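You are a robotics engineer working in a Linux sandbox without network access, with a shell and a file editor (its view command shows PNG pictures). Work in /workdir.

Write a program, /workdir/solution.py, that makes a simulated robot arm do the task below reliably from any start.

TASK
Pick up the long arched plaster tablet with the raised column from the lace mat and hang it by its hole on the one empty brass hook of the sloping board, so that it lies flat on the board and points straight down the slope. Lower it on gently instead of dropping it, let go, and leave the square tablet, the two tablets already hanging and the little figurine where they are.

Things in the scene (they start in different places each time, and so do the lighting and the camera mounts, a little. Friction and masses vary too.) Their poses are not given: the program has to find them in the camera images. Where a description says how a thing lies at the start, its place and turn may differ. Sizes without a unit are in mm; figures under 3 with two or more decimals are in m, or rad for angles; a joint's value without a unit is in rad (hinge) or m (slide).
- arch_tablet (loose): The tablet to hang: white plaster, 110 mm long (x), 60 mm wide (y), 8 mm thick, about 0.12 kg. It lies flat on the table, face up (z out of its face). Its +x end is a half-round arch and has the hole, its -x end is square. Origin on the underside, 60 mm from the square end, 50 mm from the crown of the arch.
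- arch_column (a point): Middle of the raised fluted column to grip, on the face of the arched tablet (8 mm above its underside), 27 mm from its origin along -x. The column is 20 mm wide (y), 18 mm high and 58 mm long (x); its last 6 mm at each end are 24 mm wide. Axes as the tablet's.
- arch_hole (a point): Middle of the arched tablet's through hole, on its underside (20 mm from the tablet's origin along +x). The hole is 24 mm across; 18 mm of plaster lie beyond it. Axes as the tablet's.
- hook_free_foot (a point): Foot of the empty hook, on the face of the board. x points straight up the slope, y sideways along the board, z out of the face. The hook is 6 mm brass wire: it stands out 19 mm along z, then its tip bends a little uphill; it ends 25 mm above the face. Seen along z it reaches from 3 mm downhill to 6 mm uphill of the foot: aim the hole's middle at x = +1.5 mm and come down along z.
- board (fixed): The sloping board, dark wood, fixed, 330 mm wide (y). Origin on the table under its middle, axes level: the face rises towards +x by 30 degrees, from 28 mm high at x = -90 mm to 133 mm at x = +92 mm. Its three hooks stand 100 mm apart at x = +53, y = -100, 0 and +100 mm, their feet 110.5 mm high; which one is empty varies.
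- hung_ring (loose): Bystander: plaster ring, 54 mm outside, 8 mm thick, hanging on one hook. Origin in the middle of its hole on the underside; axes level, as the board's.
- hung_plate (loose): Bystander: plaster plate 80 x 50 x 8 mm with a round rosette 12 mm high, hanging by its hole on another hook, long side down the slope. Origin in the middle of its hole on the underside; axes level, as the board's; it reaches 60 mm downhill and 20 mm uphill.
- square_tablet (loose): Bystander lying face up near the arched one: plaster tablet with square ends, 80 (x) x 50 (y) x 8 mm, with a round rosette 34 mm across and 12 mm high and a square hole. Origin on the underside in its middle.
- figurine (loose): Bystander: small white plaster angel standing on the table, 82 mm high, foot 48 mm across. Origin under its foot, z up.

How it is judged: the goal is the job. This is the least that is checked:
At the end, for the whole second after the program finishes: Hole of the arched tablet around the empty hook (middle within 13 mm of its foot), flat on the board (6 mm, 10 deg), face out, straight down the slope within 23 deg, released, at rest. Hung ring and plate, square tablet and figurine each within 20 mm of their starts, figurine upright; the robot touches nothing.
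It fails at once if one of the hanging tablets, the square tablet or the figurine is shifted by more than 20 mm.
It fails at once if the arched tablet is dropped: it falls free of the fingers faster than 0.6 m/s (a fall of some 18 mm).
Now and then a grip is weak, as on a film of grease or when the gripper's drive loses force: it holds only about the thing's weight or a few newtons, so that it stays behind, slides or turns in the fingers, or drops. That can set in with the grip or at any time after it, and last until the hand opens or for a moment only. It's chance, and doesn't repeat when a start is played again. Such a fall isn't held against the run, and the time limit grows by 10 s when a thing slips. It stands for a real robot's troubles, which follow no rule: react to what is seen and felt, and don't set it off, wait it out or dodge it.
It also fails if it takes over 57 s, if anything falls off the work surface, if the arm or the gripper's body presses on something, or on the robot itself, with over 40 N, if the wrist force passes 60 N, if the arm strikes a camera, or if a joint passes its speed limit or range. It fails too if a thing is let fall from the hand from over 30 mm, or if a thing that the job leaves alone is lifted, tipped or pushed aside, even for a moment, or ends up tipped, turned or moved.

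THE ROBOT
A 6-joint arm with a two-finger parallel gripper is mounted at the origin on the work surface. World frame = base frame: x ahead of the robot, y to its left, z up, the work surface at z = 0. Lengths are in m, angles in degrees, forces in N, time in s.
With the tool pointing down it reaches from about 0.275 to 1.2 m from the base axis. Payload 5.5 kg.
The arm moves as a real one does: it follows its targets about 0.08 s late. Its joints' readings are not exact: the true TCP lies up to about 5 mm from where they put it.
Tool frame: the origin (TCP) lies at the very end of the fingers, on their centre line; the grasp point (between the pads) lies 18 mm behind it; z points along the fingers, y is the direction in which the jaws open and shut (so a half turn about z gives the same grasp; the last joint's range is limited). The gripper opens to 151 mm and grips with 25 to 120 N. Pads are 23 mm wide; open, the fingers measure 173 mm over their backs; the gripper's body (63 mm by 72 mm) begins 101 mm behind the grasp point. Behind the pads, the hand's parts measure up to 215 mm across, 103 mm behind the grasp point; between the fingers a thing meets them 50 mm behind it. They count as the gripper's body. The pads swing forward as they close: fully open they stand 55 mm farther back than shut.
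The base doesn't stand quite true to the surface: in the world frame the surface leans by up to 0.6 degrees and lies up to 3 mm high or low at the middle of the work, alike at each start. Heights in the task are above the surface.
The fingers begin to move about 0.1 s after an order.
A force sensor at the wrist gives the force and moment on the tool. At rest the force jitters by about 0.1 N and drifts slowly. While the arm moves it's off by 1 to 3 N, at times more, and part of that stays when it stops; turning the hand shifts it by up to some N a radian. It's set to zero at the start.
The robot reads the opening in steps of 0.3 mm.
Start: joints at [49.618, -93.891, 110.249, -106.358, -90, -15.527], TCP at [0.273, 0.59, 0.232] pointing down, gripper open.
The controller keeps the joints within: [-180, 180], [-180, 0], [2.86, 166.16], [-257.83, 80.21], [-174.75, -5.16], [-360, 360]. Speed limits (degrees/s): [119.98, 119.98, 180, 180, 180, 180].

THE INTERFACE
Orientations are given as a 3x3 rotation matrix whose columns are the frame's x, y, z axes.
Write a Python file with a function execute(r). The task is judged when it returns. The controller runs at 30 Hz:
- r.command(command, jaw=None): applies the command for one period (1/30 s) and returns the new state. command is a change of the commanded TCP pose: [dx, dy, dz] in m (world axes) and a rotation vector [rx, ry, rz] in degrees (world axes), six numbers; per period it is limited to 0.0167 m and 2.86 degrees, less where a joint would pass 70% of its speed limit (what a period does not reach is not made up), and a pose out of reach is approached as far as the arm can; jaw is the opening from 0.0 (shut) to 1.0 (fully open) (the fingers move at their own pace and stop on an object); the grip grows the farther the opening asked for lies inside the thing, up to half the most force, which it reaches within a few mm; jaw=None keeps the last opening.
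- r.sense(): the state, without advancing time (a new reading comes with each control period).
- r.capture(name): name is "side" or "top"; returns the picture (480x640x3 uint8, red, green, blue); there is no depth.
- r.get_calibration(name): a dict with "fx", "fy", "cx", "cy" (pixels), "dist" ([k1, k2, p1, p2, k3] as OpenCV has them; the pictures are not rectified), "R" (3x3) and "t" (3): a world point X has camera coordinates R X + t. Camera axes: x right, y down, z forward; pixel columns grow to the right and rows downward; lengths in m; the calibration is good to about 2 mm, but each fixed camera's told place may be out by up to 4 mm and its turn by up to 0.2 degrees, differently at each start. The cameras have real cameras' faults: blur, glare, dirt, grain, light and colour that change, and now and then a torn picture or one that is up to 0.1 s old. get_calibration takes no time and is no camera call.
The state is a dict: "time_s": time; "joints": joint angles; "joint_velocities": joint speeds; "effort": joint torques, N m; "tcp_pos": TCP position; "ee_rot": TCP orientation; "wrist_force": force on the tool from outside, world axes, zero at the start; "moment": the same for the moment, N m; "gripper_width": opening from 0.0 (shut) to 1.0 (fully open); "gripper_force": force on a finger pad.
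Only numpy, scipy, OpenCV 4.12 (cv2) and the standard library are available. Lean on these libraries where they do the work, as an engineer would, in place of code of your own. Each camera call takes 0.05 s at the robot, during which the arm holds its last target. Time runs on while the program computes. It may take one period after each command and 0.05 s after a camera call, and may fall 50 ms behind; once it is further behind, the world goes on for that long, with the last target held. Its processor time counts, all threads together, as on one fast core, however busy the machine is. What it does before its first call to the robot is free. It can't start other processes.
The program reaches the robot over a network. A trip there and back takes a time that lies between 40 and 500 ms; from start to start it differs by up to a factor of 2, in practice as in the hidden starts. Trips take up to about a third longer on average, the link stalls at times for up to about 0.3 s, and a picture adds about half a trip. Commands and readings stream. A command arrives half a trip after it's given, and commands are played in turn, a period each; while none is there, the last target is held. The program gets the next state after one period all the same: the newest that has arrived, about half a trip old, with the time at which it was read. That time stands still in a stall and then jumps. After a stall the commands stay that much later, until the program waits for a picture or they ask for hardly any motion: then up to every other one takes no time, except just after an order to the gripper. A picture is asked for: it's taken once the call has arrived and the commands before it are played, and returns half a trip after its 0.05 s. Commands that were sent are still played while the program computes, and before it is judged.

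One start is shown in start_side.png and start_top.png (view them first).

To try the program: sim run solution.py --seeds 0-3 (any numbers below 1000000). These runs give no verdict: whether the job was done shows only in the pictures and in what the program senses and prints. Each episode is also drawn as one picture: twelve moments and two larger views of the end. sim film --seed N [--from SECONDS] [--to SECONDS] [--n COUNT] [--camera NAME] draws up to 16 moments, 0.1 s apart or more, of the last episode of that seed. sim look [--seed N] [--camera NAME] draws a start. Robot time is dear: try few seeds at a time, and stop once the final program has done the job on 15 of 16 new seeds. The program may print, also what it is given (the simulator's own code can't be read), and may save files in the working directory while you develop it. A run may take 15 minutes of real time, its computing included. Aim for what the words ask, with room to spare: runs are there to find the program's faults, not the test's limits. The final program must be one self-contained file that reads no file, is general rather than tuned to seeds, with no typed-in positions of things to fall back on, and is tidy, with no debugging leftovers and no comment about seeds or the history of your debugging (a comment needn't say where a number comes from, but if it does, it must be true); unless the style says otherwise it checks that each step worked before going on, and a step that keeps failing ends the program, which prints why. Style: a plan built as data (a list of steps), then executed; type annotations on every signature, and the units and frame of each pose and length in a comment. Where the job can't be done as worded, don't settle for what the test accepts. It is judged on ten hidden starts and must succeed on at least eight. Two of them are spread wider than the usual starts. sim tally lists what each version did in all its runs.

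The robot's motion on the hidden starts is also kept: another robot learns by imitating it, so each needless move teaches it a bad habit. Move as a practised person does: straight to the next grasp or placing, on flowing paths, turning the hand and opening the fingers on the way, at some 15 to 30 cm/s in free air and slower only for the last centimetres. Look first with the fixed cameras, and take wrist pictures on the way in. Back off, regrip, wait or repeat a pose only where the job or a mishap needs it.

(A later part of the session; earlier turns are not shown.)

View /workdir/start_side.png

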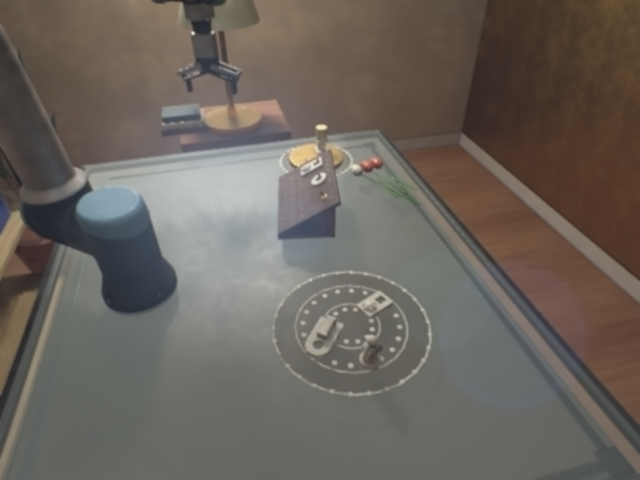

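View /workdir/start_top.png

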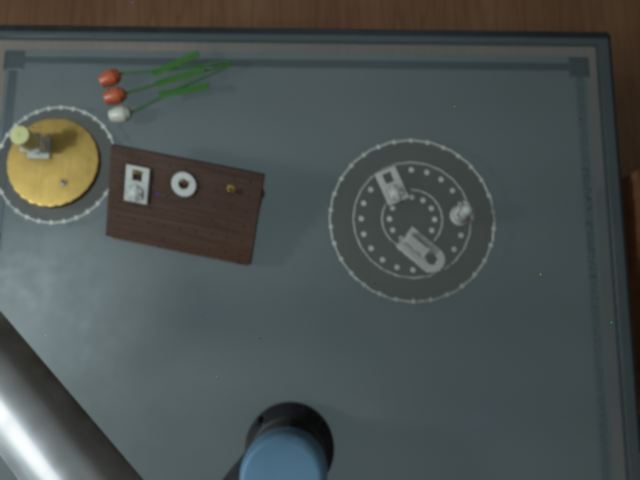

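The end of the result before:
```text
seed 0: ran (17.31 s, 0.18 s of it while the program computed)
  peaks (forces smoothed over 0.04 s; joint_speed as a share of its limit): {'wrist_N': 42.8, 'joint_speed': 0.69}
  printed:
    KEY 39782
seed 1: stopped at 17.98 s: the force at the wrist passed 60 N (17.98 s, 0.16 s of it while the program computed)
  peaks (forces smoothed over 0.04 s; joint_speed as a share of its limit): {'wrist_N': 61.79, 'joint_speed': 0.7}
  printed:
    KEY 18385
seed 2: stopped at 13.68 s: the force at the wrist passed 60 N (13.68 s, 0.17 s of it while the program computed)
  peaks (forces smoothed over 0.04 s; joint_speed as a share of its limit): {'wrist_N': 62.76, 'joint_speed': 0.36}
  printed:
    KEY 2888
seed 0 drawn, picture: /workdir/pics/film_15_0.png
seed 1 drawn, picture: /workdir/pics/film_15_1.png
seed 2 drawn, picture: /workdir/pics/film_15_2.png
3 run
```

```bash
cd /workdir; cat > an.py <<'E'
import pickle,sys,numpy as np
np.set_printoptions(precision=1,suppress=True,linewidth=200)
for k in sys.argv[1:]:
    d=pickle.load(open(f'runs/{k}.pkl','rb')); L=d['log']; M={m[0]:m for m in d['marks']}
    print(k,[(m[0],m[1],m[2]) for m in d['marks']])
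    h=M['go'][3]['B']['hook']; cmd=np.cumsum([l[0][:3] for l in L],0)+L[0][2]['tcp_pos']
    idx=list(range(M['close'][1]-8,M['carry'][1]+30,3))+list(range(M['hover'][1]-6,M['down'][1]+10,4))+list(range(M['touch'][1]-12,min(len(L),M['touch'][1]+45),2))
    for i in idx:
        s=L[i][2]; loc=i>M['hover'][1]-10
        f=(lambda p:(p-h['pos'])@h['rot']) if loc else (lambda p:p)
        print(i,'%.2f'%s['time_s'],f(cmd[i])*1e3,f(s['tcp_pos'])*1e3,s['wrist_force']@(h['rot'] if loc else np.eye(3)),s['moment']*100,'%.1f %.1f'%(s['gripper_width']*151,s['gripper_force']))
E
python3 an.py 39782 2888
```

View /workdir/pics/film_15_0.png

```text
39782 [('go', 0, 0.8583), ('close', 138, 5.4667), ('carry', 168, 7.3083), ('hover', 261, 10.425), ('down', 266, 11.45), ('touch', 309, 12.8917), ('open', 329, 13.5583), ('leave', 354, 14.4)]
130 5.23 [ 461.6 -308.2   15.3] [ 461.3 -307.9   39.1] [-0.8 -0.7 -1.6] [1.4 5.  0.2] 45.9 0.0
133 5.32 [ 461.6 -308.2   13. ] [ 461.3 -308.    30. ] [-0.9 -0.2 -1.5] [ 3.1  5.1 -0.4] 45.9 0.0
136 5.43 [ 461.6 -308.2   13. ] [ 461.5 -308.2   21.6] [-1.  -0.4 -0.5] [-0.6  4.1 -0.1] 45.9 0.0
139 5.53 [ 461.6 -308.2   13. ] [ 461.4 -308.1   16.9] [-1.1 -0.4 -0.1] [2.7 5.9 0.1] 45.9 0.0
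142 5.63 [ 461.6 -308.2   13. ] [ 461.4 -308.1   13.5] [-1.4 -0.  -0.7] [ 2.2  6.4 -0.5] 45.9 0.0
145 5.72 [ 461.6 -308.2   13. ] [ 461.5 -308.1   12.9] [-1.  -0.3  0. ] [ 1.3  4.7 -0.2] 45.9 0.0
148 5.83 [ 461.6 -308.2   13. ] [ 461.5 -308.2   13. ] [-1.  -0.3 -0.1] [ 1.5  4.6 -0.6] 43.3 0.0
151 5.93 [ 461.6 -308.2   13. ] [ 461.5 -308.3   13. ] [-0.6 -0.1 -0.1] [ 0.8 -1.1 -0.7] 26.5 0.0
154 6.02 [ 461.6 -308.2   13. ] [ 462.1 -308.9   13.7] [ 0.1 -1.5  8.2] [-17.1  -7.7  -0.1] 15.3 60.9
157 6.12 [ 461.6 -308.2   13. ] [ 462.1 -309.    13.8] [-1.5  0.3 10.7] [18.1 24.6  1.4] 15.3 61.7
160 6.23 [ 461.6 -308.2   13. ] [ 462.1 -309.    13.7] [-1.  -0.5  8.7] [-16.   -2.6   6. ] 15.3 61.6
163 6.33 [ 461.6 -308.2   13. ] [ 462.1 -309.    13.7] [-1.1 -0.2  9.2] [-4.8  8.8  4.2] 15.3 61.7
166 6.42 [ 461.6 -308.2   13. ] [ 461.9 -308.7   13.5] [-0.5 -0.9  3.7] [-29.5 -15.4   0.5] 16.9 42.8
169 7.39 [ 461.6 -308.2   15.4] [ 461.9 -308.7   13.4] [-0.6 -0.8  4.7] [-24.7 -11.7   0.2] 17.1 41.6
172 7.48 [ 461.6 -308.2   24. ] [ 461.9 -308.7   13.4] [-0.5 -0.7  4.7] [-24.8 -11.    0.7] 17.1 41.6
175 7.58 [ 461.6 -308.2   41.1] [ 461.9 -308.7   13.5] [-0.3 -1.   4.5] [-30.7 -17.8   0.4] 17.1 41.6
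178 7.67 [ 461.6 -308.2   66. ] [ 461.4 -308.1   14.6] [-1.4  0.  -2.4] [ 4.6  8.  -0.2] 17.1 40.5
181 7.78 [ 461.6 -308.2   93.8] [ 461.2 -307.8   21.9] [-0.8  0.3 -3.7] [-1.9  3.3 -0.4] 14.5 66.4
184 7.87 [ 461.6 -308.2  121.7] [ 461.1 -307.8   34.2] [-0.8 -0.1 -2.9] [-1.2  3.5  0.3] 14.5 66.4
187 7.98 [ 462.7 -305.1  149.2] [ 461.4 -308.1   57.9] [-1.7 -0.6 -3.7] [-2.7  3.3 -0.1] 14.5 66.4
190 8.08 [ 466.5 -293.9  174.2] [ 461.4 -308.    83.5] [-0.9  0.3 -1.7] [-1.   3.2 -0.6] 14.5 66.4
193 8.17 [ 473.7 -273.3  191. ] [ 461.5 -308.2  106.7] [-1.9 -0.4 -1.4] [-3.9  3.8 -0.2] 14.5 66.4
196 8.29 [ 482.6 -247.9  197.7] [ 462.4 -306.1  141.5] [-0.6 -1.4 -1.7] [-26.3  10.6   0.4] 14.5 66.4
255 10.26 [-43.5   0.   57.4] [-46.2 -24.2 110.5] [-1.1  0.3  0.3] [ 46.6 187.8   4.8] 14.5 66.5
259 10.38 [-43.5   0.   55. ] [-43.4  -2.2  89.4] [ 0.4  2.4 -1.5] [ 84.7 171.1  27.5] 14.5 66.5
263 11.41 [-43.5   0.   55. ] [-43.8  -0.3  54.9] [ 0.5 -0.9 -1.3] [ 34.4 189.2  -3.6] 14.5 66.5
267 11.54 [-43.5   0.   54. ] [-43.8  -0.3  54.9] [ 0.3 -0.7 -1.3] [ 34.9 188.9  -3.8] 14.5 66.5
271 11.68 [-43.5   0.   52. ] [-43.8  -0.3  54.9] [ 0.5 -0.6 -1.2] [ 34.9 188.8  -3.3] 14.5 66.5
275 11.82 [-43.5   0.   50. ] [-43.8  -0.3  54.4] [ 0.4 -0.9 -1.2] [ 34.9 188.8  -2. ] 14.5 66.5
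297 12.55 [-43.5   0.   39. ] [-43.8  -0.3  43.8] [ 0.5 -0.5 -1.1] [ 35.3 188.9  -3.1] 14.5 66.5
299 12.61 [-43.5   0.   38. ] [-43.8  -0.3  42.9] [ 0.4 -0.5 -1.2] [ 34.8 189.   -3. ] 14.5 66.5
301 12.68 [-43.5   0.   37. ] [-43.8  -0.3  41.9] [ 0.3 -0.7 -1.4] [ 35.  189.2  -2.9] 14.5 66.5
303 12.75 [-43.5   0.   36. ] [-43.8  -0.3  40.8] [ 0.2 -0.8 -1. ] [ 35.3 189.6  -2.9] 14.5 66.5
305 12.81 [-43.5   0.   35. ] [-43.8  -0.3  39.9] [ 0.4 -0.2 -1.2] [ 34.2 192.1  -4.8] 14.5 66.5
307 12.86 [-43.5   0.   34. ] [-43.9  -0.4  39.2] [-1.3 -1.7  1.2] [ 11.8 252.2 -28.1] 14.5 66.8
309 12.93 [-43.5   0.   33.5] [-44.1  -0.5  38.1] [-4.  -3.7  5.4] [-32.3 363.  -74.1] 14.5 67.4
311 13.01 [-43.5   0.   33.5] [-44.4  -0.6  36.9] [-8.6 -4.9 14.9] [ -38.4  534.5 -103.8] 14.5 68.7
313 13.07 [-43.5   0.   33.5] [-44.6  -0.6  35.9] [-14.   -5.3  25.8] [ -28.4  717.3 -124. ] 14.5 70.2
315 13.13 [-43.5   0.   33.5] [-44.8  -0.5  35.1] [-19.1  -6.1  36.5] [ -21.   885.7 -143. ] 14.5 71.5
317 13.21 [-43.5   0.   33.5] [-45.   -0.4  34. ] [-20.4  -5.1  36.6] [  24.4  929.7 -116.9] 14.5 71.9
319 13.28 [-43.5   0.   33.5] [-45.2  -0.4  33.5] [-20.6  -4.9  36.4] [  30.6  918.5 -112.1] 14.5 72.0
321 13.34 [-43.5   0.   33.5] [-45.2  -0.4  33.5] [-20.6  -5.2  36.8] [  20.6  923.8 -118.6] 14.5 72.0
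323 13.42 [-43.5   0.   33.5] [-45.2  -0.4  33.5] [-20.4  -5.5  36.3] [  12.3  919.5 -123.9] 14.5 72.0
325 13.47 [-43.5   0.   33.5] [-45.2  -0.4  33.5] [-20.3  -5.4  36.1] [   9.6  917.9 -126.6] 14.5 72.0
327 13.53 [-43.5   0.   33.5] [-45.2  -0.4  33.5] [-20.1  -5.7  36.2] [   6.6  917.6 -128. ] 14.5 72.0
329 13.59 [-43.5   0.   33.5] [-45.2  -0.4  33.5] [-20.3  -5.6  36.1] [   7.5  916.5 -127.9] 14.5 72.0
331 13.65 [-43.5   0.   33.5] [-45.2  -0.4  33.5] [-20.3  -5.5  36.1] [   6.5  917.  -127.6] 14.5 72.0
333 13.74 [-43.5   0.   33.5] [-45.2  -0.4  33.5] [-20.2  -5.6  36.1] [   7.8  917.3 -128.1] 14.5 72.0
335 13.80 [-43.5   0.   33.5] [-45.2  -0.4  33.5] [-20.4  -5.7  36.1] [   6.6  917.3 -127.9] 14.5 72.0
337 13.88 [-43.5   0.   33.5] [-45.2  -0.4  33.5] [-20.2  -5.6  36.2] [   7.   916.3 -127.5] 14.5 72.0
339 13.93 [-43.5   0.   33.5] [-45.2  -0.4  33.5] [-16.5  -5.5  31.3] [  -6.7  769.6 -115.9] 15.3 64.2
341 14.02 [-43.5   0.   33.5] [-44.   -0.3  33.6] [ 1.5 -0.7  0.5] [ 27.5 146.7  -3.1] 27.5 0.0
343 14.07 [-43.5   0.   33.5] [-43.6  -0.3  33.6] [ 1.2 -0.6  0.2] [ 28.2 153.1  -2.8] 36.8 0.0
345 14.14 [-43.5   0.   33.5] [-43.5  -0.3  33.6] [ 1.  -0.7 -0.1] [ 28.9 154.8  -3.3] 43.8 0.0
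347 14.21 [-43.5   0.   33.5] [-43.5  -0.3  33.5] [ 1.1 -0.7  0.2] [ 28.3 154.9  -3.2] 44.1 0.0
349 14.28 [-43.5   0.   33.5] [-43.5  -0.3  33.5] [ 0.9 -0.6  0.1] [ 28.6 154.8  -3. ] 44.1 0.0
351 14.34 [-43.5   0.   33.5] [-43.5  -0.3  33.5] [ 1.  -0.7  0.2] [ 29.  155.   -3.6] 44.1 0.0
353 14.40 [-43.5   0.   33.5] [-43.5  -0.3  33.5] [ 1.1 -0.7 -0.1] [ 29.1 154.3  -2.6] 44.1 0.0
2888 [('go', 0, 0.7417), ('close', 121, 4.775), ('carry', 151, 6.3917), ('hover', 222, 8.7583), ('down', 227, 9.55), ('touch', 346, 13.5167)]
113 4.51 [ 451.9 -143.2   15.3] [ 451.6 -143.    34.1] [-1.1  0.1 -0.5] [ 1.7  1.8 -0.8] 45.9 0.0
116 4.63 [ 451.9 -143.2   13. ] [ 451.8 -143.1   24.6] [-0.3 -0.3  0.4] [2.8 2.5 0. ] 45.9 0.0
119 4.74 [ 451.9 -143.2   13. ] [ 451.8 -143.1   17.8] [-0.1 -0.3 -0.4] [ 2.9  3.2 -0.1] 45.9 0.0
122 4.83 [ 451.9 -143.2   13. ] [ 451.8 -143.2   14.3] [ 0.2 -0.1 -0.5] [ 0.6  1.2 -0.1] 45.9 0.0
125 4.91 [ 451.9 -143.2   13. ] [ 451.8 -143.1   13.1] [-0.2 -0.3 -0.3] [ 3.6  2.5 -0.6] 45.9 0.0
128 5.03 [ 451.9 -143.2   13. ] [ 451.9 -143.2   13. ] [-0.4 -0.2 -0.1] [ 1.9  0.6 -0.2] 45.9 0.0
131 5.12 [ 451.9 -143.2   13. ] [ 451.9 -143.2   13. ] [-0.  -0.4 -0. ] [ 1.6  1.2 -0.2] 34.2 0.0
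134 5.24 [ 451.9 -143.2   13. ] [ 452.3 -143.5   13.4] [-3.7  2.6 26.1] [116.5 152.4   0.6] 16.6 46.3
137 5.33 [ 451.9 -143.2   13. ] [ 452.7 -143.8   13.8] [-1.2  0.4 12.1] [29.6 37.1  0.7] 15.3 61.9
140 5.42 [ 451.9 -143.2   13. ] [ 452.7 -143.8   13.8] [-1.1  0.4 12.1] [28.2 34.5  0.5] 15.3 61.9
143 5.54 [ 451.9 -143.2   13. ] [ 452.7 -143.8   13.8] [-1.2  0.4 12.1] [28.5 34.8  0.4] 15.3 61.9
146 5.62 [ 451.9 -143.2   13. ] [ 452.7 -143.8   13.8] [-1.1  0.3 12.1] [28.1 34.8  0.6] 15.3 61.9
149 5.72 [ 451.9 -143.2   13. ] [ 452.7 -143.8   13.8] [-1.1  0.4 12.2] [28.3 34.8  0.7] 15.3 61.9
152 6.45 [ 451.9 -143.2   15.2] [ 452.7 -143.8   13.8] [-1.2  0.3 12.3] [28.  34.8  0.3] 15.3 61.9
155 6.57 [ 451.9 -143.2   24.1] [ 452.7 -143.8   13.8] [-1.2  0.5 12.2] [28.4 34.6  0.5] 15.3 61.9
158 6.67 [ 451.9 -143.2   41.4] [ 452.  -143.3   14.3] [-0.6 -0.2 -1.9] [ 6.8  5.4 -0.4] 15.0 61.3
161 6.73 [ 451.9 -143.2   66.6] [ 451.6 -143.    16.4] [ 0.2 -0.2 -3.5] [3.2 3.5 0.3] 15.0 61.3
164 6.86 [ 451.9 -143.2   94.6] [ 451.4 -142.8   30.1] [ 0.1 -0.1 -2.9] [ 1.3  2.9 -0.8] 15.0 61.3
167 6.95 [ 451.9 -143.2  122.6] [ 451.5 -142.9   48.5] [-0.1 -0.2 -2.9] [ 1.1  2.8 -0.4] 15.0 61.3
170 7.05 [ 453.2 -139.8  150.3] [ 451.7 -143.1   74.9] [-0.2  0.2 -1.8] [ 2.3  1.5 -0. ] 15.0 61.3
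173 7.13 [ 457.7 -128.2  175.1] [ 451.9 -143.2   98.3] [ 0.9 -0.3 -1.3] [0.8 1.3 0.3] 15.0 61.3
176 7.27 [ 465.9 -107.2  191.3] [ 452.6 -142.   135.7] [-0.3 -2.2 -0.3] [-19.9   5.7  -0.4] 15.0 61.3
179 7.35 [475.7 -81.8 197.2] [ 454.8 -136.7  158.2] [-1.3 -2.  -0.8] [-36.9  13.6  -0.8] 15.0 61.3
216 8.57 [-43.5   0.   57.2] [-44.8  -9.2 101.5] [-0.9  2.4 -0.1] [ 83.  173.6  30. ] 15.0 61.4
220 8.72 [-43.5   0.   55. ] [-44.    0.1  71.9] [-0.6 -0.  -4.3] [ 35.6 191.    2. ] 15.0 61.4
224 9.48 [-43.5   0.   55. ] [-43.8  -0.   54.9] [-1.1 -0.2 -1.2] [ 30.8 191.3  -1.4] 15.0 61.4
228 9.60 [-43.5   0.   54. ] [-43.8  -0.   54.9] [-0.9 -0.3 -1.3] [ 30.8 191.6  -1.5] 15.0 61.4
232 9.73 [-43.5   0.   52. ] [-43.8  -0.   54.9] [-1.1 -0.4 -1.3] [ 30.5 190.3  -0.7] 15.0 61.4
236 9.87 [-43.5   0.   50. ] [-43.8  -0.   54.8] [-1.  -0.2 -0.9] [ 31.  190.2  -0.8] 15.0 61.4
334 13.14 [-43.5   0.   15.4] [-43.8  -0.   17.4] [-0.9 -0.4 -1.1] [ 30.9 190.4  -1.6] 15.0 61.4
336 13.22 [-43.5   0.   15. ] [-43.8  -0.   16.9] [-1.1 -0.5 -1.2] [ 30.7 190.7  -0.7] 15.0 61.4
338 13.28 [-43.5   0.   14.6] [-43.8  -0.   16.5] [-0.9 -0.3 -1.2] [ 31.1 190.6  -1.9] 15.0 61.4
340 13.35 [-43.5   0.   14.2] [-43.8  -0.   16.1] [-1.2 -0.5 -1.3] [ 30.1 190.4  -1.1] 15.0 61.4
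342 13.42 [-43.5   0.   13.8] [-43.8  -0.   15.7] [-1.1 -0.6 -1. ] [ 30.3 191.   -1.3] 15.0 61.4
344 13.47 [-43.5   0.   13.4] [-43.8  -0.   15.4] [-1.3 -0.4 -0.1] [ 31.9 200.1  -2.9] 15.0 61.5
346 13.55 [-43.5   0.   13.2] [-43.7   0.   15. ] [-8.8 -2.1 23.5] [  8.6 487.1 -43.9] 15.0 64.6
```

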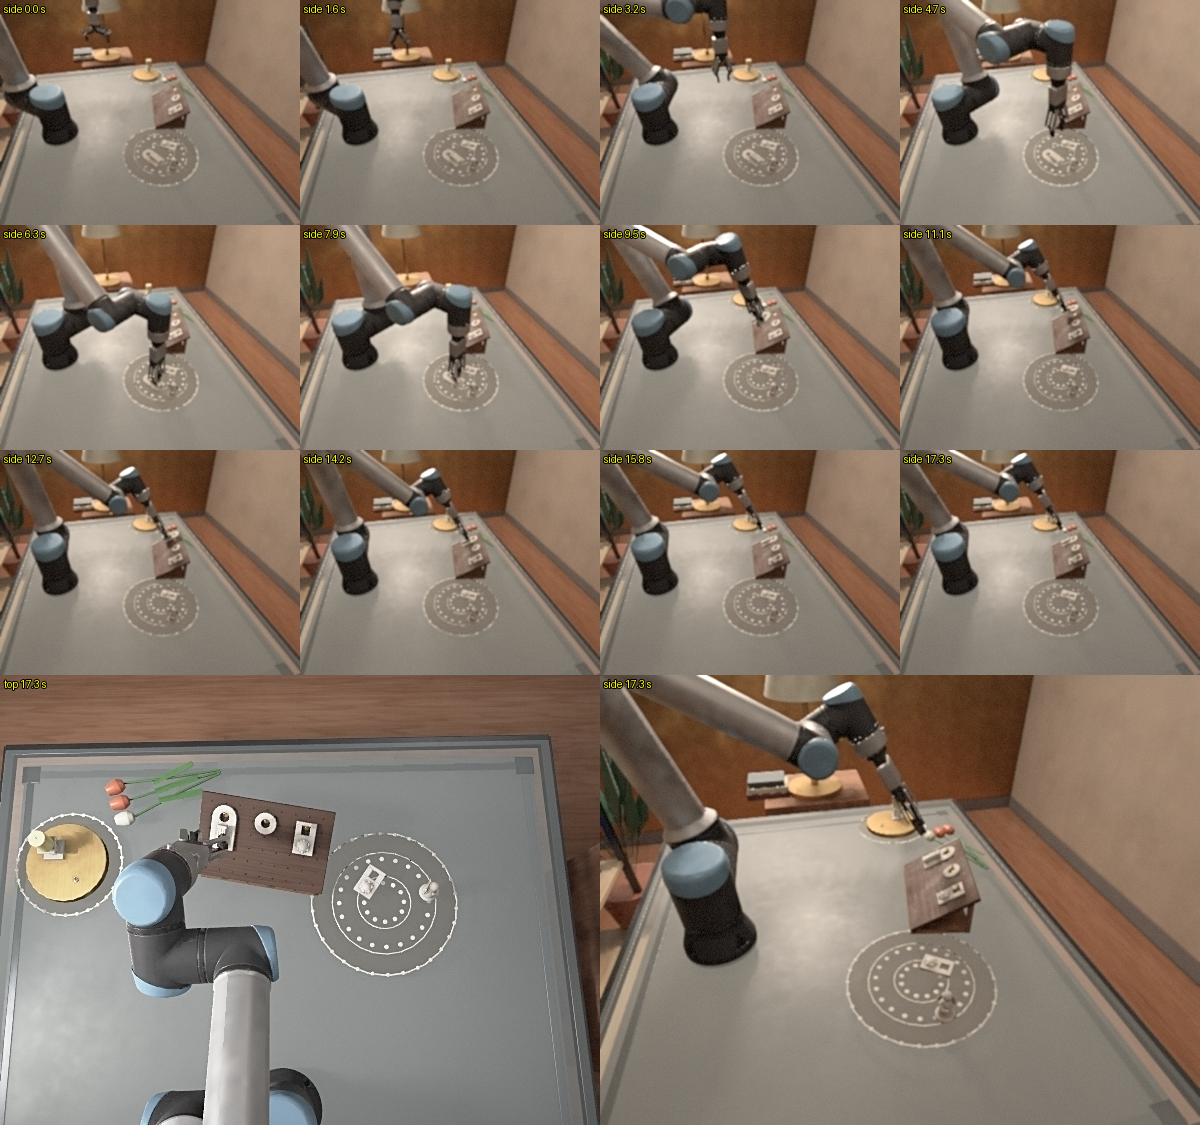

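```bash
cd /workdir; python3 an.py 18385 | awk 'NR<2||NR>22'; cat vision.py motion.py > lib.py; cat > hv.py <<'E'
import pickle,sys
from lib import *
rows=[]
for k in sys.argv[1:]:
    d=pickle.load(open(f'runs/{k}.pkl','rb')); M={m[0]:m for m in d['marks']}
    g=Pose(**M['go'][3]['g']); row=[]
    for n,p,st,i in d['pics'][2:8]:
        v=View(p,d['cal'][n]); 
        if n=='side' and len(row)>1: v.shift=M['go'][3]['B']['side_shift']
        T=Pose(st['ee_rot'],st['tcp_pos'])@g.inverse()
        c=v.project(T.pos).astype(int); Z=6
        im=cv2.resize(p[c[1]-50:c[1]+50,c[0]-40:c[0]+40],None,fx=Z,fy=Z,interpolation=cv2.INTER_CUBIC)
        for q in (v.project(T.apply(TABLET.points))-c+[40.5,50.5])*Z: cv2.circle(im,tuple(q.astype(int)),1,(0,255,0),-1)
        row.append(im)
    rows.append(np.hstack(row[:4]))
cv2.imwrite('pics/h.png',np.vstack(rows)[:,:,::-1])
E
python3 hv.py 39782 18385 2888
```

View /workdir/pics/h.png

```text
18385 [('go', 0, 0.5917), ('close', 139, 5.225), ('carry', 169, 6.7333), ('hover', 262, 9.8333), ('down', 267, 10.55), ('touch', 487, 17.8833)]
194 7.62 [ 461.  -279.9  191.5] [ 456.4 -314.8  144.7] [-0.4 -0.2 -0.4] [-17.8   3.3  -1.4] -0.0 0.0
197 7.71 [ 464.6 -253.2  197.9] [ 457.7 -306.6  167.3] [ 0.4 -1.   0.9] [-33.5   4.5  -1.4] -0.0 0.0
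256 9.68 [-43.5   0.   57.5] [-44.3  -5.   90.3] [0.3 2.5 0.2] [ 15.6 153.2  23.8] -0.0 0.0
260 9.81 [-43.5   0.   55. ] [-44.6  -2.5  67.5] [-0.3 -0.3 -0.8] [-27.7 158.3  -0.6] 0.0 0.0
264 10.48 [-43.5   0.   55. ] [-44.3  -2.9  55.5] [-0.8  0.   0.3] [-28.7 157.3  -1.6] 0.0 0.0
268 10.61 [-43.5   0.   54. ] [-44.3  -2.9  55.5] [-0.8  0.1  0.2] [-28.3 158.   -1.7] 0.0 0.0
272 10.75 [-43.5   0.   52. ] [-44.3  -2.9  55.3] [-0.7  0.1  0.4] [-28.5 158.2  -1.4] 0.0 0.0
276 10.86 [-43.5   0.   50. ] [-44.2  -2.9  54.1] [-0.6  0.2  0.3] [-28.5 157.6  -0.5] 0.0 0.0
475 17.52 [-43.5   0.   -4.8] [-44.3  -2.9  -2.7] [-0.7  0.1  0.2] [-29.  156.9  -0.7] 0.0 0.0
477 17.57 [-43.5   0.   -5.2] [-44.3  -2.9  -3.1] [-1.   0.1  0.3] [-28.3 157.9  -1.4] 0.0 0.0
479 17.65 [-43.5   0.   -5.6] [-44.3  -2.9  -3.5] [-1.   0.   0.3] [-28.4 157.5  -1.2] 0.0 0.0
481 17.72 [-43.5   0.   -6. ] [-44.3  -2.9  -3.9] [-0.8  0.3  0.1] [-27.8 158.1  -0.8] 0.0 0.0
483 17.77 [-43.5   0.   -6.4] [-44.3  -2.9  -4.3] [-0.9  0.3  0.3] [-28.4 157.6  -0.7] 0.0 0.0
485 17.84 [-43.5   0.   -6.8] [-44.3  -2.9  -4.7] [-0.7  0.5  0.3] [-27.9 157.4  -0.4] 0.0 0.0
```

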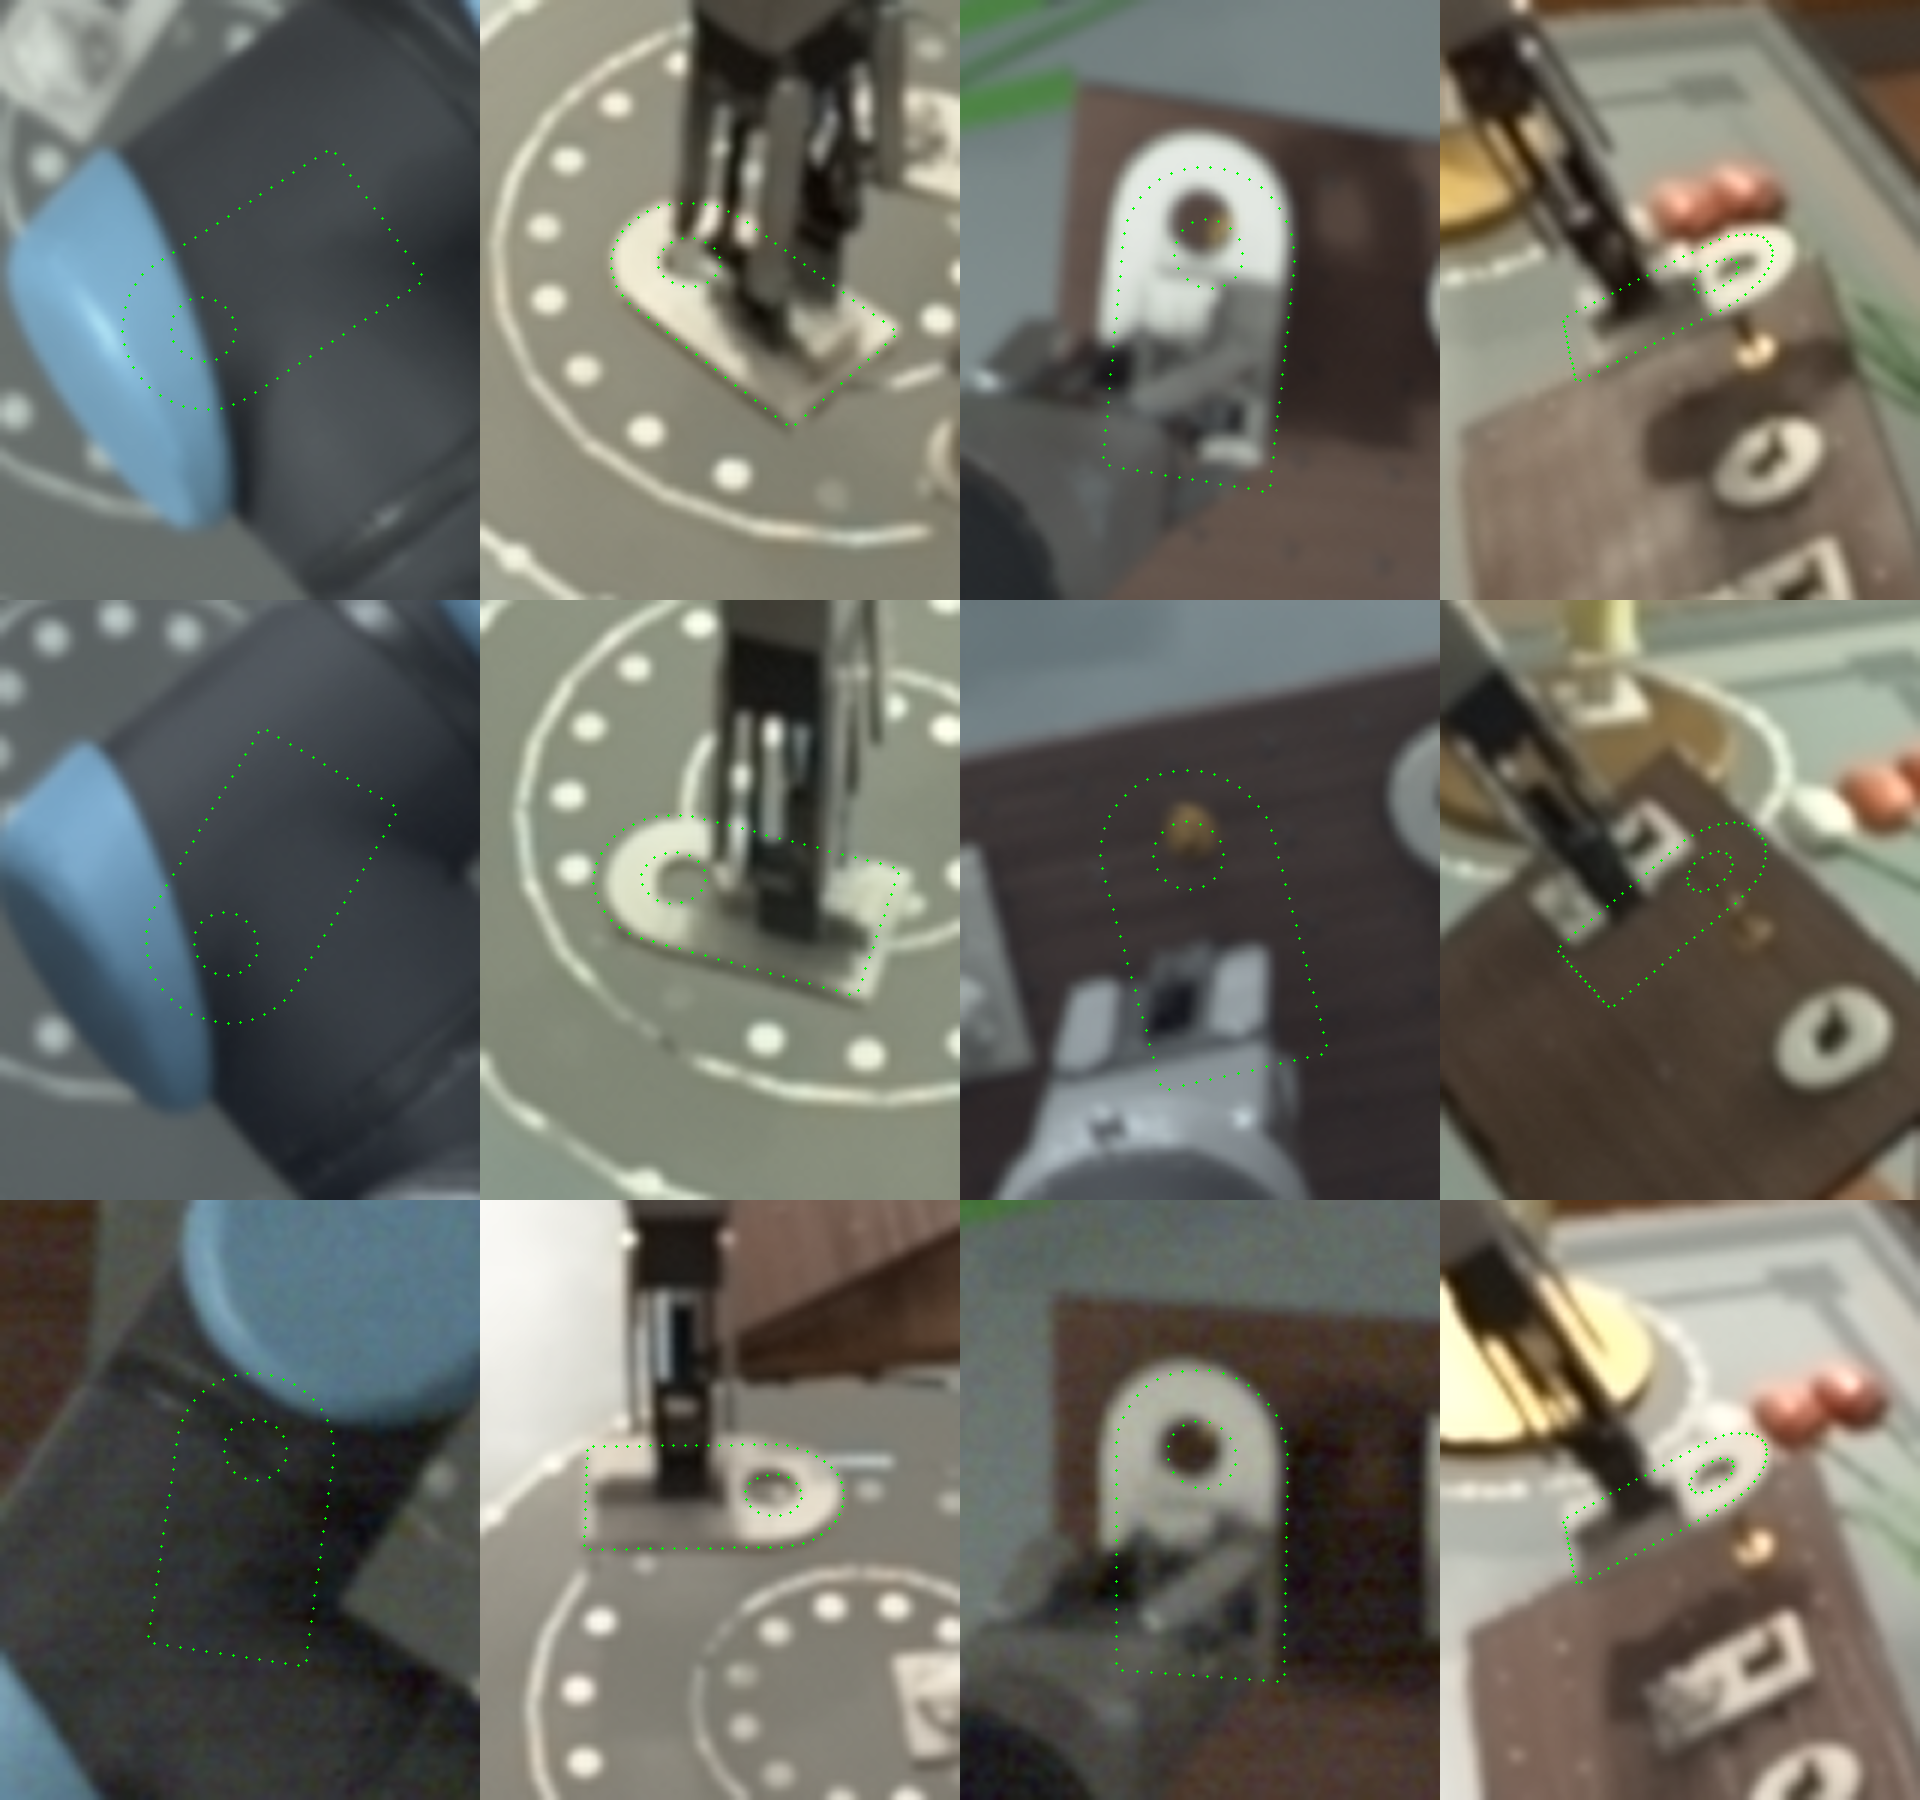

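```bash
cd /workdir; python3 an.py 18385 | head -23; python3 - <<'E'
import pickle,numpy as np
np.set_printoptions(precision=1,suppress=True,linewidth=200)
for k in (39782,18385,2888):
    d=pickle.load(open(f'runs/{k}.pkl','rb')); L=d['log']
    V=np.array([l[2]['joint_velocities'] for l in L]); print(np.abs(V).max(0),np.abs(V).argmax(0))
    if k!=2888:
      for i in range(175,265,6): print(i,L[i][2]['time_s'],L[i][0][:3]*1e3,L[i][0][3:],V[i],L[i][2]['joints'],L[i][2]['gripper_force'],L[i][2]['gripper_width']*151)
E
sim film --seed 1 --from 6.6 --to 8.1 --n 8
```

```text
18385 [('go', 0, 0.5917), ('close', 139, 5.225), ('carry', 169, 6.7333), ('hover', 262, 9.8333), ('down', 267, 10.55), ('touch', 487, 17.8833)]
131 4.98 [ 455.8 -317.6   15.3] [ 455.6 -317.3   28.6] [-0.1  0.5 -0.1] [ 4.4  2.3 -1.1] 45.9 0.0
134 5.09 [ 455.8 -317.6   13. ] [ 455.8 -317.5   21. ] [ 0.1  1.2 -0.1] [ 2.3  2.1 -1.4] 45.9 0.0
137 5.19 [ 455.8 -317.6   13. ] [ 455.7 -317.5   16.2] [0.3 1.1 0.4] [ 5.   1.4 -0.9] 45.9 0.0
140 5.28 [ 455.8 -317.6   13. ] [ 455.7 -317.5   13.5] [ 0.1  1.2 -0.8] [ 4.9  3.  -2.3] 45.9 0.0
143 5.38 [ 455.8 -317.6   13. ] [ 455.8 -317.5   12.9] [0.3 1.2 0.2] [ 2.9  0.2 -2. ] 45.9 0.0
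146 5.49 [ 455.8 -317.6   13. ] [ 455.8 -317.6   13. ] [0.4 1.2 0.1] [ 4.   1.6 -1. ] 45.4 0.0
149 5.59 [ 455.8 -317.6   13. ] [ 455.8 -317.6   13. ] [0.3 1.2 0.1] [ 3.4  2.  -1.7] 30.3 0.0
152 5.68 [ 455.8 -317.6   13. ] [ 456.1 -318.    13.4] [-2.3  4.  24.2] [116.  108.1  -1.7] 16.6 47.1
155 5.79 [ 455.8 -317.6   13. ] [ 456.4 -318.4   13.8] [-0.1  1.2 10.4] [ 6.6 13.5 -1.3] 15.3 61.8
158 5.89 [ 455.8 -317.6   13. ] [ 456.4 -318.4   13.7] [0.1 0.9 9.2] [-9.6 -1.5  2.4] 15.3 61.7
161 5.99 [ 455.8 -317.6   13. ] [ 455.9 -317.7   13.1] [-0.2  0.9  0.6] [-8.6  0.9 -1.2] 19.7 5.4
164 6.08 [ 455.8 -317.6   13. ] [ 455.9 -317.7   13.1] [0.1 0.8 0.8] [-8.1  2.6 -1. ] 19.7 5.4
167 6.19 [ 455.8 -317.6   13. ] [ 455.9 -317.7   13.1] [0.2 0.9 0.7] [-8.3  2.1 -1.2] 19.7 5.4
170 6.82 [ 455.8 -317.6   15.5] [ 455.9 -317.7   13.1] [0.1 0.9 0.7] [-8.1  1.  -0.5] 19.7 5.3
173 6.92 [ 455.8 -317.6   24.1] [ 455.9 -317.7   13.1] [ 0.2  0.8 -0.3] [-9.4 -5.1 -1.2] 19.7 5.2
176 7.02 [ 455.8 -317.6   41.4] [ 455.7 -317.4   14.9] [ 0.3  0.8 -0.9] [-4.7  3.8 -1.1] 19.7 4.9
179 7.12 [ 455.8 -317.6   66.5] [ 455.5 -317.2   22.1] [-0.4  1.7 -1.5] [-1.9  5.7 -1.1] 19.7 3.6
182 7.22 [ 455.8 -317.6   94.5] [ 455.5 -317.2   37.7] [ 0.4  1.3 -1.9] [ 2.6 -0.1 -2. ] 1.3 0.0
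185 7.32 [ 455.9 -317.5  122.4] [ 455.6 -317.3   61.1] [-0.1  0.4 -0.8] [ 2.7  1.8 -1.1] 0.0 0.0
188 7.41 [ 456.3 -314.   150.1] [ 455.9 -317.6   86.5] [-0.   0.3  0.2] [ 2.4  1.1 -1.6] 0.0 0.0
191 7.52 [ 458.  -301.9  175. ] [ 456.  -317.6  117. ] [-0.   0.7  0.3] [-2.1  1.7 -1.8] -0.0 0.0
194 7.62 [ 461.  -279.9  191.5] [ 456.4 -314.8  144.7] [-0.4 -0.2 -0.4] [-17.8   3.3  -1.4] -0.0 0.0
[ 58.2  35.1  19.2  43.6  41.7 124.8] [248 256 195 243 249 246]
175 7.5833 [0.  0.  6.6] [0. 0. 0.] [-0.  -0.   0.   0.2 -0.   0.1] [ -52.   -91.7  133.5 -131.9  -90.  -174. ] 41.587218046188354 17.11667108753316
181 7.7833 [0.  0.  9.3] [0. 0. 0.] [-0.  -9.4 -6.1 15.9  0.   0. ] [ -52.   -92.5  133.1 -130.5  -90.  -174. ] 66.36326768853905 14.523236074270557
187 7.9833 [0.6 1.8 9.1] [ 0.1 -0.1 -0.5] [  0.  -16.  -13.2  29.9   0.   -0.1] [ -52.   -95.3  131.  -125.7  -90.  -174. ] 66.4133311585465 14.523236074270557
193 8.1667 [2.7 7.7 4.4] [ 0.4 -0.3 -1.7] [ -0.  -16.2 -18.9  34.9   0.1   0.1] [ -52.   -98.4  127.9 -119.4  -90.  -174. ] 66.41396336752223 14.523236074270557
199 8.3833 [ 2.6  7.5 -0.2] [ 0.6 -0.4 -2.5] [  5.9 -14.5 -15.6  31.5   8.6  36. ] [ -51.6 -101.7  123.9 -112.   -89.2 -170.9] 66.41921693095355 14.523236074270557
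205 8.5833 [ 2.6  7.3 -0.2] [ 0.6 -0.4 -2.5] [ 10.7 -12.2   3.6   8.8  19.4  76.6] [ -49.7 -104.4  122.6 -107.8  -86.4 -159.3] 66.46438810192194 14.523236074270557
211 8.7833 [ 2.6  7.3 -0.2] [ 0.6 -0.4 -2.5] [  6.9 -12.5  12.4  -5.9  21.   81.6] [ -48.  -106.7  124.5 -107.8  -82.2 -143. ] 66.4550298852555 14.523236074270557
217 8.975 [ 2.6  7.3 -0.2] [ 0.6 -0.4 -2.5] [  9.7 -14.6  15.6 -14.   18.6  86. ] [ -46.5 -109.3  127.2 -109.7  -78.4 -126.9] 66.46702028527216 14.523236074270557
223 9.175 [ 2.6  7.3 -0.2] [ 0.6 -0.4 -2.5] [ 15.1 -15.1  17.4 -22.9  13.1  93.7] [ -44.  -112.3  130.5 -113.4  -75.2 -108.9] 66.4721131166516 14.523236074270557
229 9.35 [ 2.6  7.3 -0.2] [ 0.6 -0.4 -2.5] [ 22.2 -13.2  17.6 -31.5   5.5 102.3] [ -40.8 -114.8  133.6 -118.1  -73.5  -91.7] 66.4756279823996 14.523236074270557
235 9.5917 [ 2.7  7.8 -0.2] [ 0.6 -0.4 -2.5] [ 35.3  -4.6  14.3 -41.8 -10.6 115.1] [ -33.9 -117.1  137.5 -127.1  -73.9  -65.2] 66.48029559099086 14.523236074270557
241 9.7667 [ 3.3  8.6 -0.7] [ 0.4 -0.3 -1.6] [ 42.2   3.9   9.1 -42.5 -22.5 115.4] [ -27.9 -117.2  139.4 -133.7  -76.5  -47.1] 66.48576211686304 14.523236074270557
247 9.975 [ 4.9  5.7 -5.1] [ 0.1 -0.1 -0.4] [ 57.6  19.2  -0.7 -39.2 -40.7 123.7] [ -17.4 -114.9  140.4 -142.6  -83.2  -21.5] 66.48840331992687 14.523236074270557
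253 10.1917 [ 1.9 -0.4 -3.4] [0. 0. 0.] [ 47.4  30.  -10.7 -22.6 -32.8  76.5] [  -5.5 -109.4  139.  -149.   -91.7    0.9] 66.49972584378702 14.523236074270557
259 10.3833 [0. 0. 0.] [0. 0. 0.] [  6.5  29.9   0.8 -29.7  -4.3   9. ] [   0.4 -103.1  137.6 -154.   -95.5    9.6] 66.49047826671449 14.523236074270557
[ 64.7  38.5  20.2  54.   33.2 125.2] [249 255 232 254 250 245]
175 6.975 [0.  0.  5.8] [0. 0. 0.] [ 0.  -1.8 -1.1  3.  -0.   0.1] [ -53.1  -91.7  133.5 -131.7  -90.  -198.9] 5.072111561894417 19.71010610079576
181 7.1833 [0.  0.  9.3] [0. 0. 0.] [ -0.  -13.5  -9.5  23.2  -0.1   0. ] [ -53.1  -93.2  132.5 -129.2  -90.  -198.9] 0.0 8.55833554376658
187 7.3833 [0.2 1.1 9.2] [ 0.1 -0.  -0.3] [ -0.1 -18.3 -17.8  35.7  -0.1  -0. ] [ -53.1  -96.7  129.6 -122.9  -90.  -198.9] 0.0 0.0
193 7.5583 [1.  7.4 5.5] [ 0.5 -0.1 -1.6] [  0.5 -15.1 -19.5  35.9   1.3   7.5] [ -53.1  -99.6  126.4 -116.7  -90.  -198.7] 0.0 -0.0
199 7.7833 [ 1.1  8.  -0. ] [ 0.7 -0.2 -2.5] [  7.9 -14.4  -9.   30.5  11.3  53.9] [ -52.3 -102.9  122.8 -109.   -88.6 -192.1] 0.0 -0.0
205 7.9833 [ 1.   7.5 -0.2] [ 0.7 -0.2 -2.5] [  4.7 -11.4   7.   11.7  20.1  77.4] [ -50.7 -105.5  122.8 -104.8  -85.3 -177.9] 0.0 -0.0
211 8.1833 [ 1.   7.5 -0.2] [ 0.7 -0.2 -2.5] [  2.4 -13.8  11.8   3.7  21.7  76.3] [ -50.2 -107.9  124.7 -103.4  -81.1 -162.5] 0.0 -0.0
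217 8.3833 [ 1.   7.5 -0.2] [ 0.7 -0.2 -2.5] [  3.3 -17.9  15.6  -2.7  21.4  78.6] [ -49.6 -111.   127.5 -103.3  -76.7 -147. ] 0.0 -0.0
223 8.5833 [ 1.   7.5 -0.2] [ 0.7 -0.2 -2.5] [  6.1 -21.6  18.5  -9.1  19.3  83.8] [ -48.8 -115.   130.9 -104.4  -72.6 -130.7] 0.0 -0.0
229 8.7833 [ 1.   7.5 -0.2] [ 0.7 -0.2 -2.5] [ 11.9 -23.8  20.  -17.1  14.9  92.7] [ -47.  -119.6  134.8 -107.   -69.1 -113. ] 0.0 -0.0
235 8.975 [ 1.   7.5 -0.2] [ 0.7 -0.2 -2.5] [ 21.4 -22.6  19.9 -27.4   6.9 105.5] [ -43.9 -124.1  138.6 -111.3  -67.   -94. ] 0.0 -0.0
241 9.175 [ 1.4  9.2 -0.5] [ 0.5 -0.1 -1.9] [ 37.1 -14.4  17.2 -41.7  -7.6 122.1] [ -38.2 -127.9  142.4 -118.1  -66.9  -71.1] 0.0 -0.0
247 9.3833 [ 3.   8.1 -3.5] [ 0.2 -0.  -0.6] [ 61.9   8.6   8.8 -53.5 -29.3 122.3] [ -27.9 -128.8  145.2 -128.1  -70.8  -45. ] 0.0 -0.0
253 9.575 [ 2.4  0.4 -4.2] [0. 0. 0.] [ 56.6  34.3   2.4 -53.9 -29.2  74.2] [ -15.8 -124.7  146.1 -138.4  -76.9  -25.4] 0.0 -0.0
259 9.7833 [0. 0. 0.] [0. 0. 0.] [  5.6  25.1   5.1 -30.5  -2.8   5.8] [ -10.4 -117.5  147.2 -147.9  -79.6  -19. ] 0.0 0.0
[43.6 36.9 21.3 49.7 20.4 35.1] [208 216 100 206 211 205]
picture: /workdir/pics/part_0_1.png
```

```bash
cd /workdir; cat > k.py <<'E'
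import pickle
from lib import *
from scipy.optimize import least_squares
np.set_printoptions(precision=1,suppress=True,linewidth=200)
S=[l[2] for k in (39782,18385,2888) for l in pickle.load(open(f'runs/{k}.pkl','rb'))['log']]
P=np.array([s['tcp_pos'] for s in S]);Z=np.array([s['ee_rot'][:,2] for s in S]);q=np.radians([s['joints'][0] for s in S])
def f(v):
    w=P-v[0]*Z; return np.arctan2(w[:,1],w[:,0])-np.arcsin(v[1]/np.hypot(w[:,0],w[:,1]))-q
r=least_squares(f,[.39,.174]);print(r.x*1e3,np.abs(r.fun).max())
m=TABLET.points[:,0]>-.005; ARCH=Outline(TABLET.points[m],TABLET.normals[m])
for k in (39782,2888,18385):
    d=pickle.load(open(f'runs/{k}.pkl','rb')); M={m[0]:m for m in d['marks']}
    g=Pose(**M['go'][3]['g'])
    B=find_board(*[View(p,d['cal'][n]) for n,p,_,_ in d['pics'][:2]])
    V=[View(p,d['cal'][n]) for n,p,_,_ in d['pics'][4:6]]; V[1].shift=B.side_shift; st=d['pics'][5][2]
    T=Pose(st['ee_rot'],st['tcp_pos'])@g.inverse()
    s=np.arange(-.015,.0151,.003); O=np.stack(np.meshgrid(s,s,s),-1).reshape(-1,3)
    sc=sum(v.match(ARCH,T,O) for v in V); T1=T.shifted(O[sc.argmax()])
    for sp in ((.005,.005,.005,0,0,0),(.005,.005,.005,0,.1,.02)):
        F=fit(V,ARCH,T1,sp,(3.,2.)); print(k,sc.max(),T.inverse().apply(F.apply(HOLE))*1e3-HOLE*1e3,np.degrees(turn_between(T.rot,F.rot)@T.rot),[v.support(ARCH,F) for v in V],B.hook.inverse().apply(F.apply(HOLE))*1e3)
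E
python3 k.py
```

```text
[399.8 174. ] 7.771561172376096e-16
39782 1.5344881 [10.1  4.5 -3.8] [0. 0. 0.] [0.8103892758423585, 0.716317029361408] [11.3  4.2 38. ]
39782 1.5344881 [ 9.6  4.6 -3.6] [-0.  3.  0.] [0.8155443118663538, 0.7307042544809449] [10.8  4.3 38.3]
2888 1.4036887 [ 1.5  4.7 -3. ] [0. 0. 0.] [0.786197178900963, 0.6212396430274082] [ 2.7  4.6 38.9]
2888 1.4036887 [ 2.   4.7 -3. ] [-0.  -2.2  0.1] [0.7937551227300692, 0.6305940576376431] [ 3.2  4.6 38.8]
18385 0.4621987 [-12.6  -6.4  14.5] [0. 0. 0.] [0.16424927723267843, 0.40761413571466937] [-11.8  -8.8  56.9]
18385 0.4621987 [-12.4  -6.2  14.4] [-0.  -0.2  0.1] [0.1636903334287345, 0.4060892741626589] [-11.6  -8.6  56.8]
```

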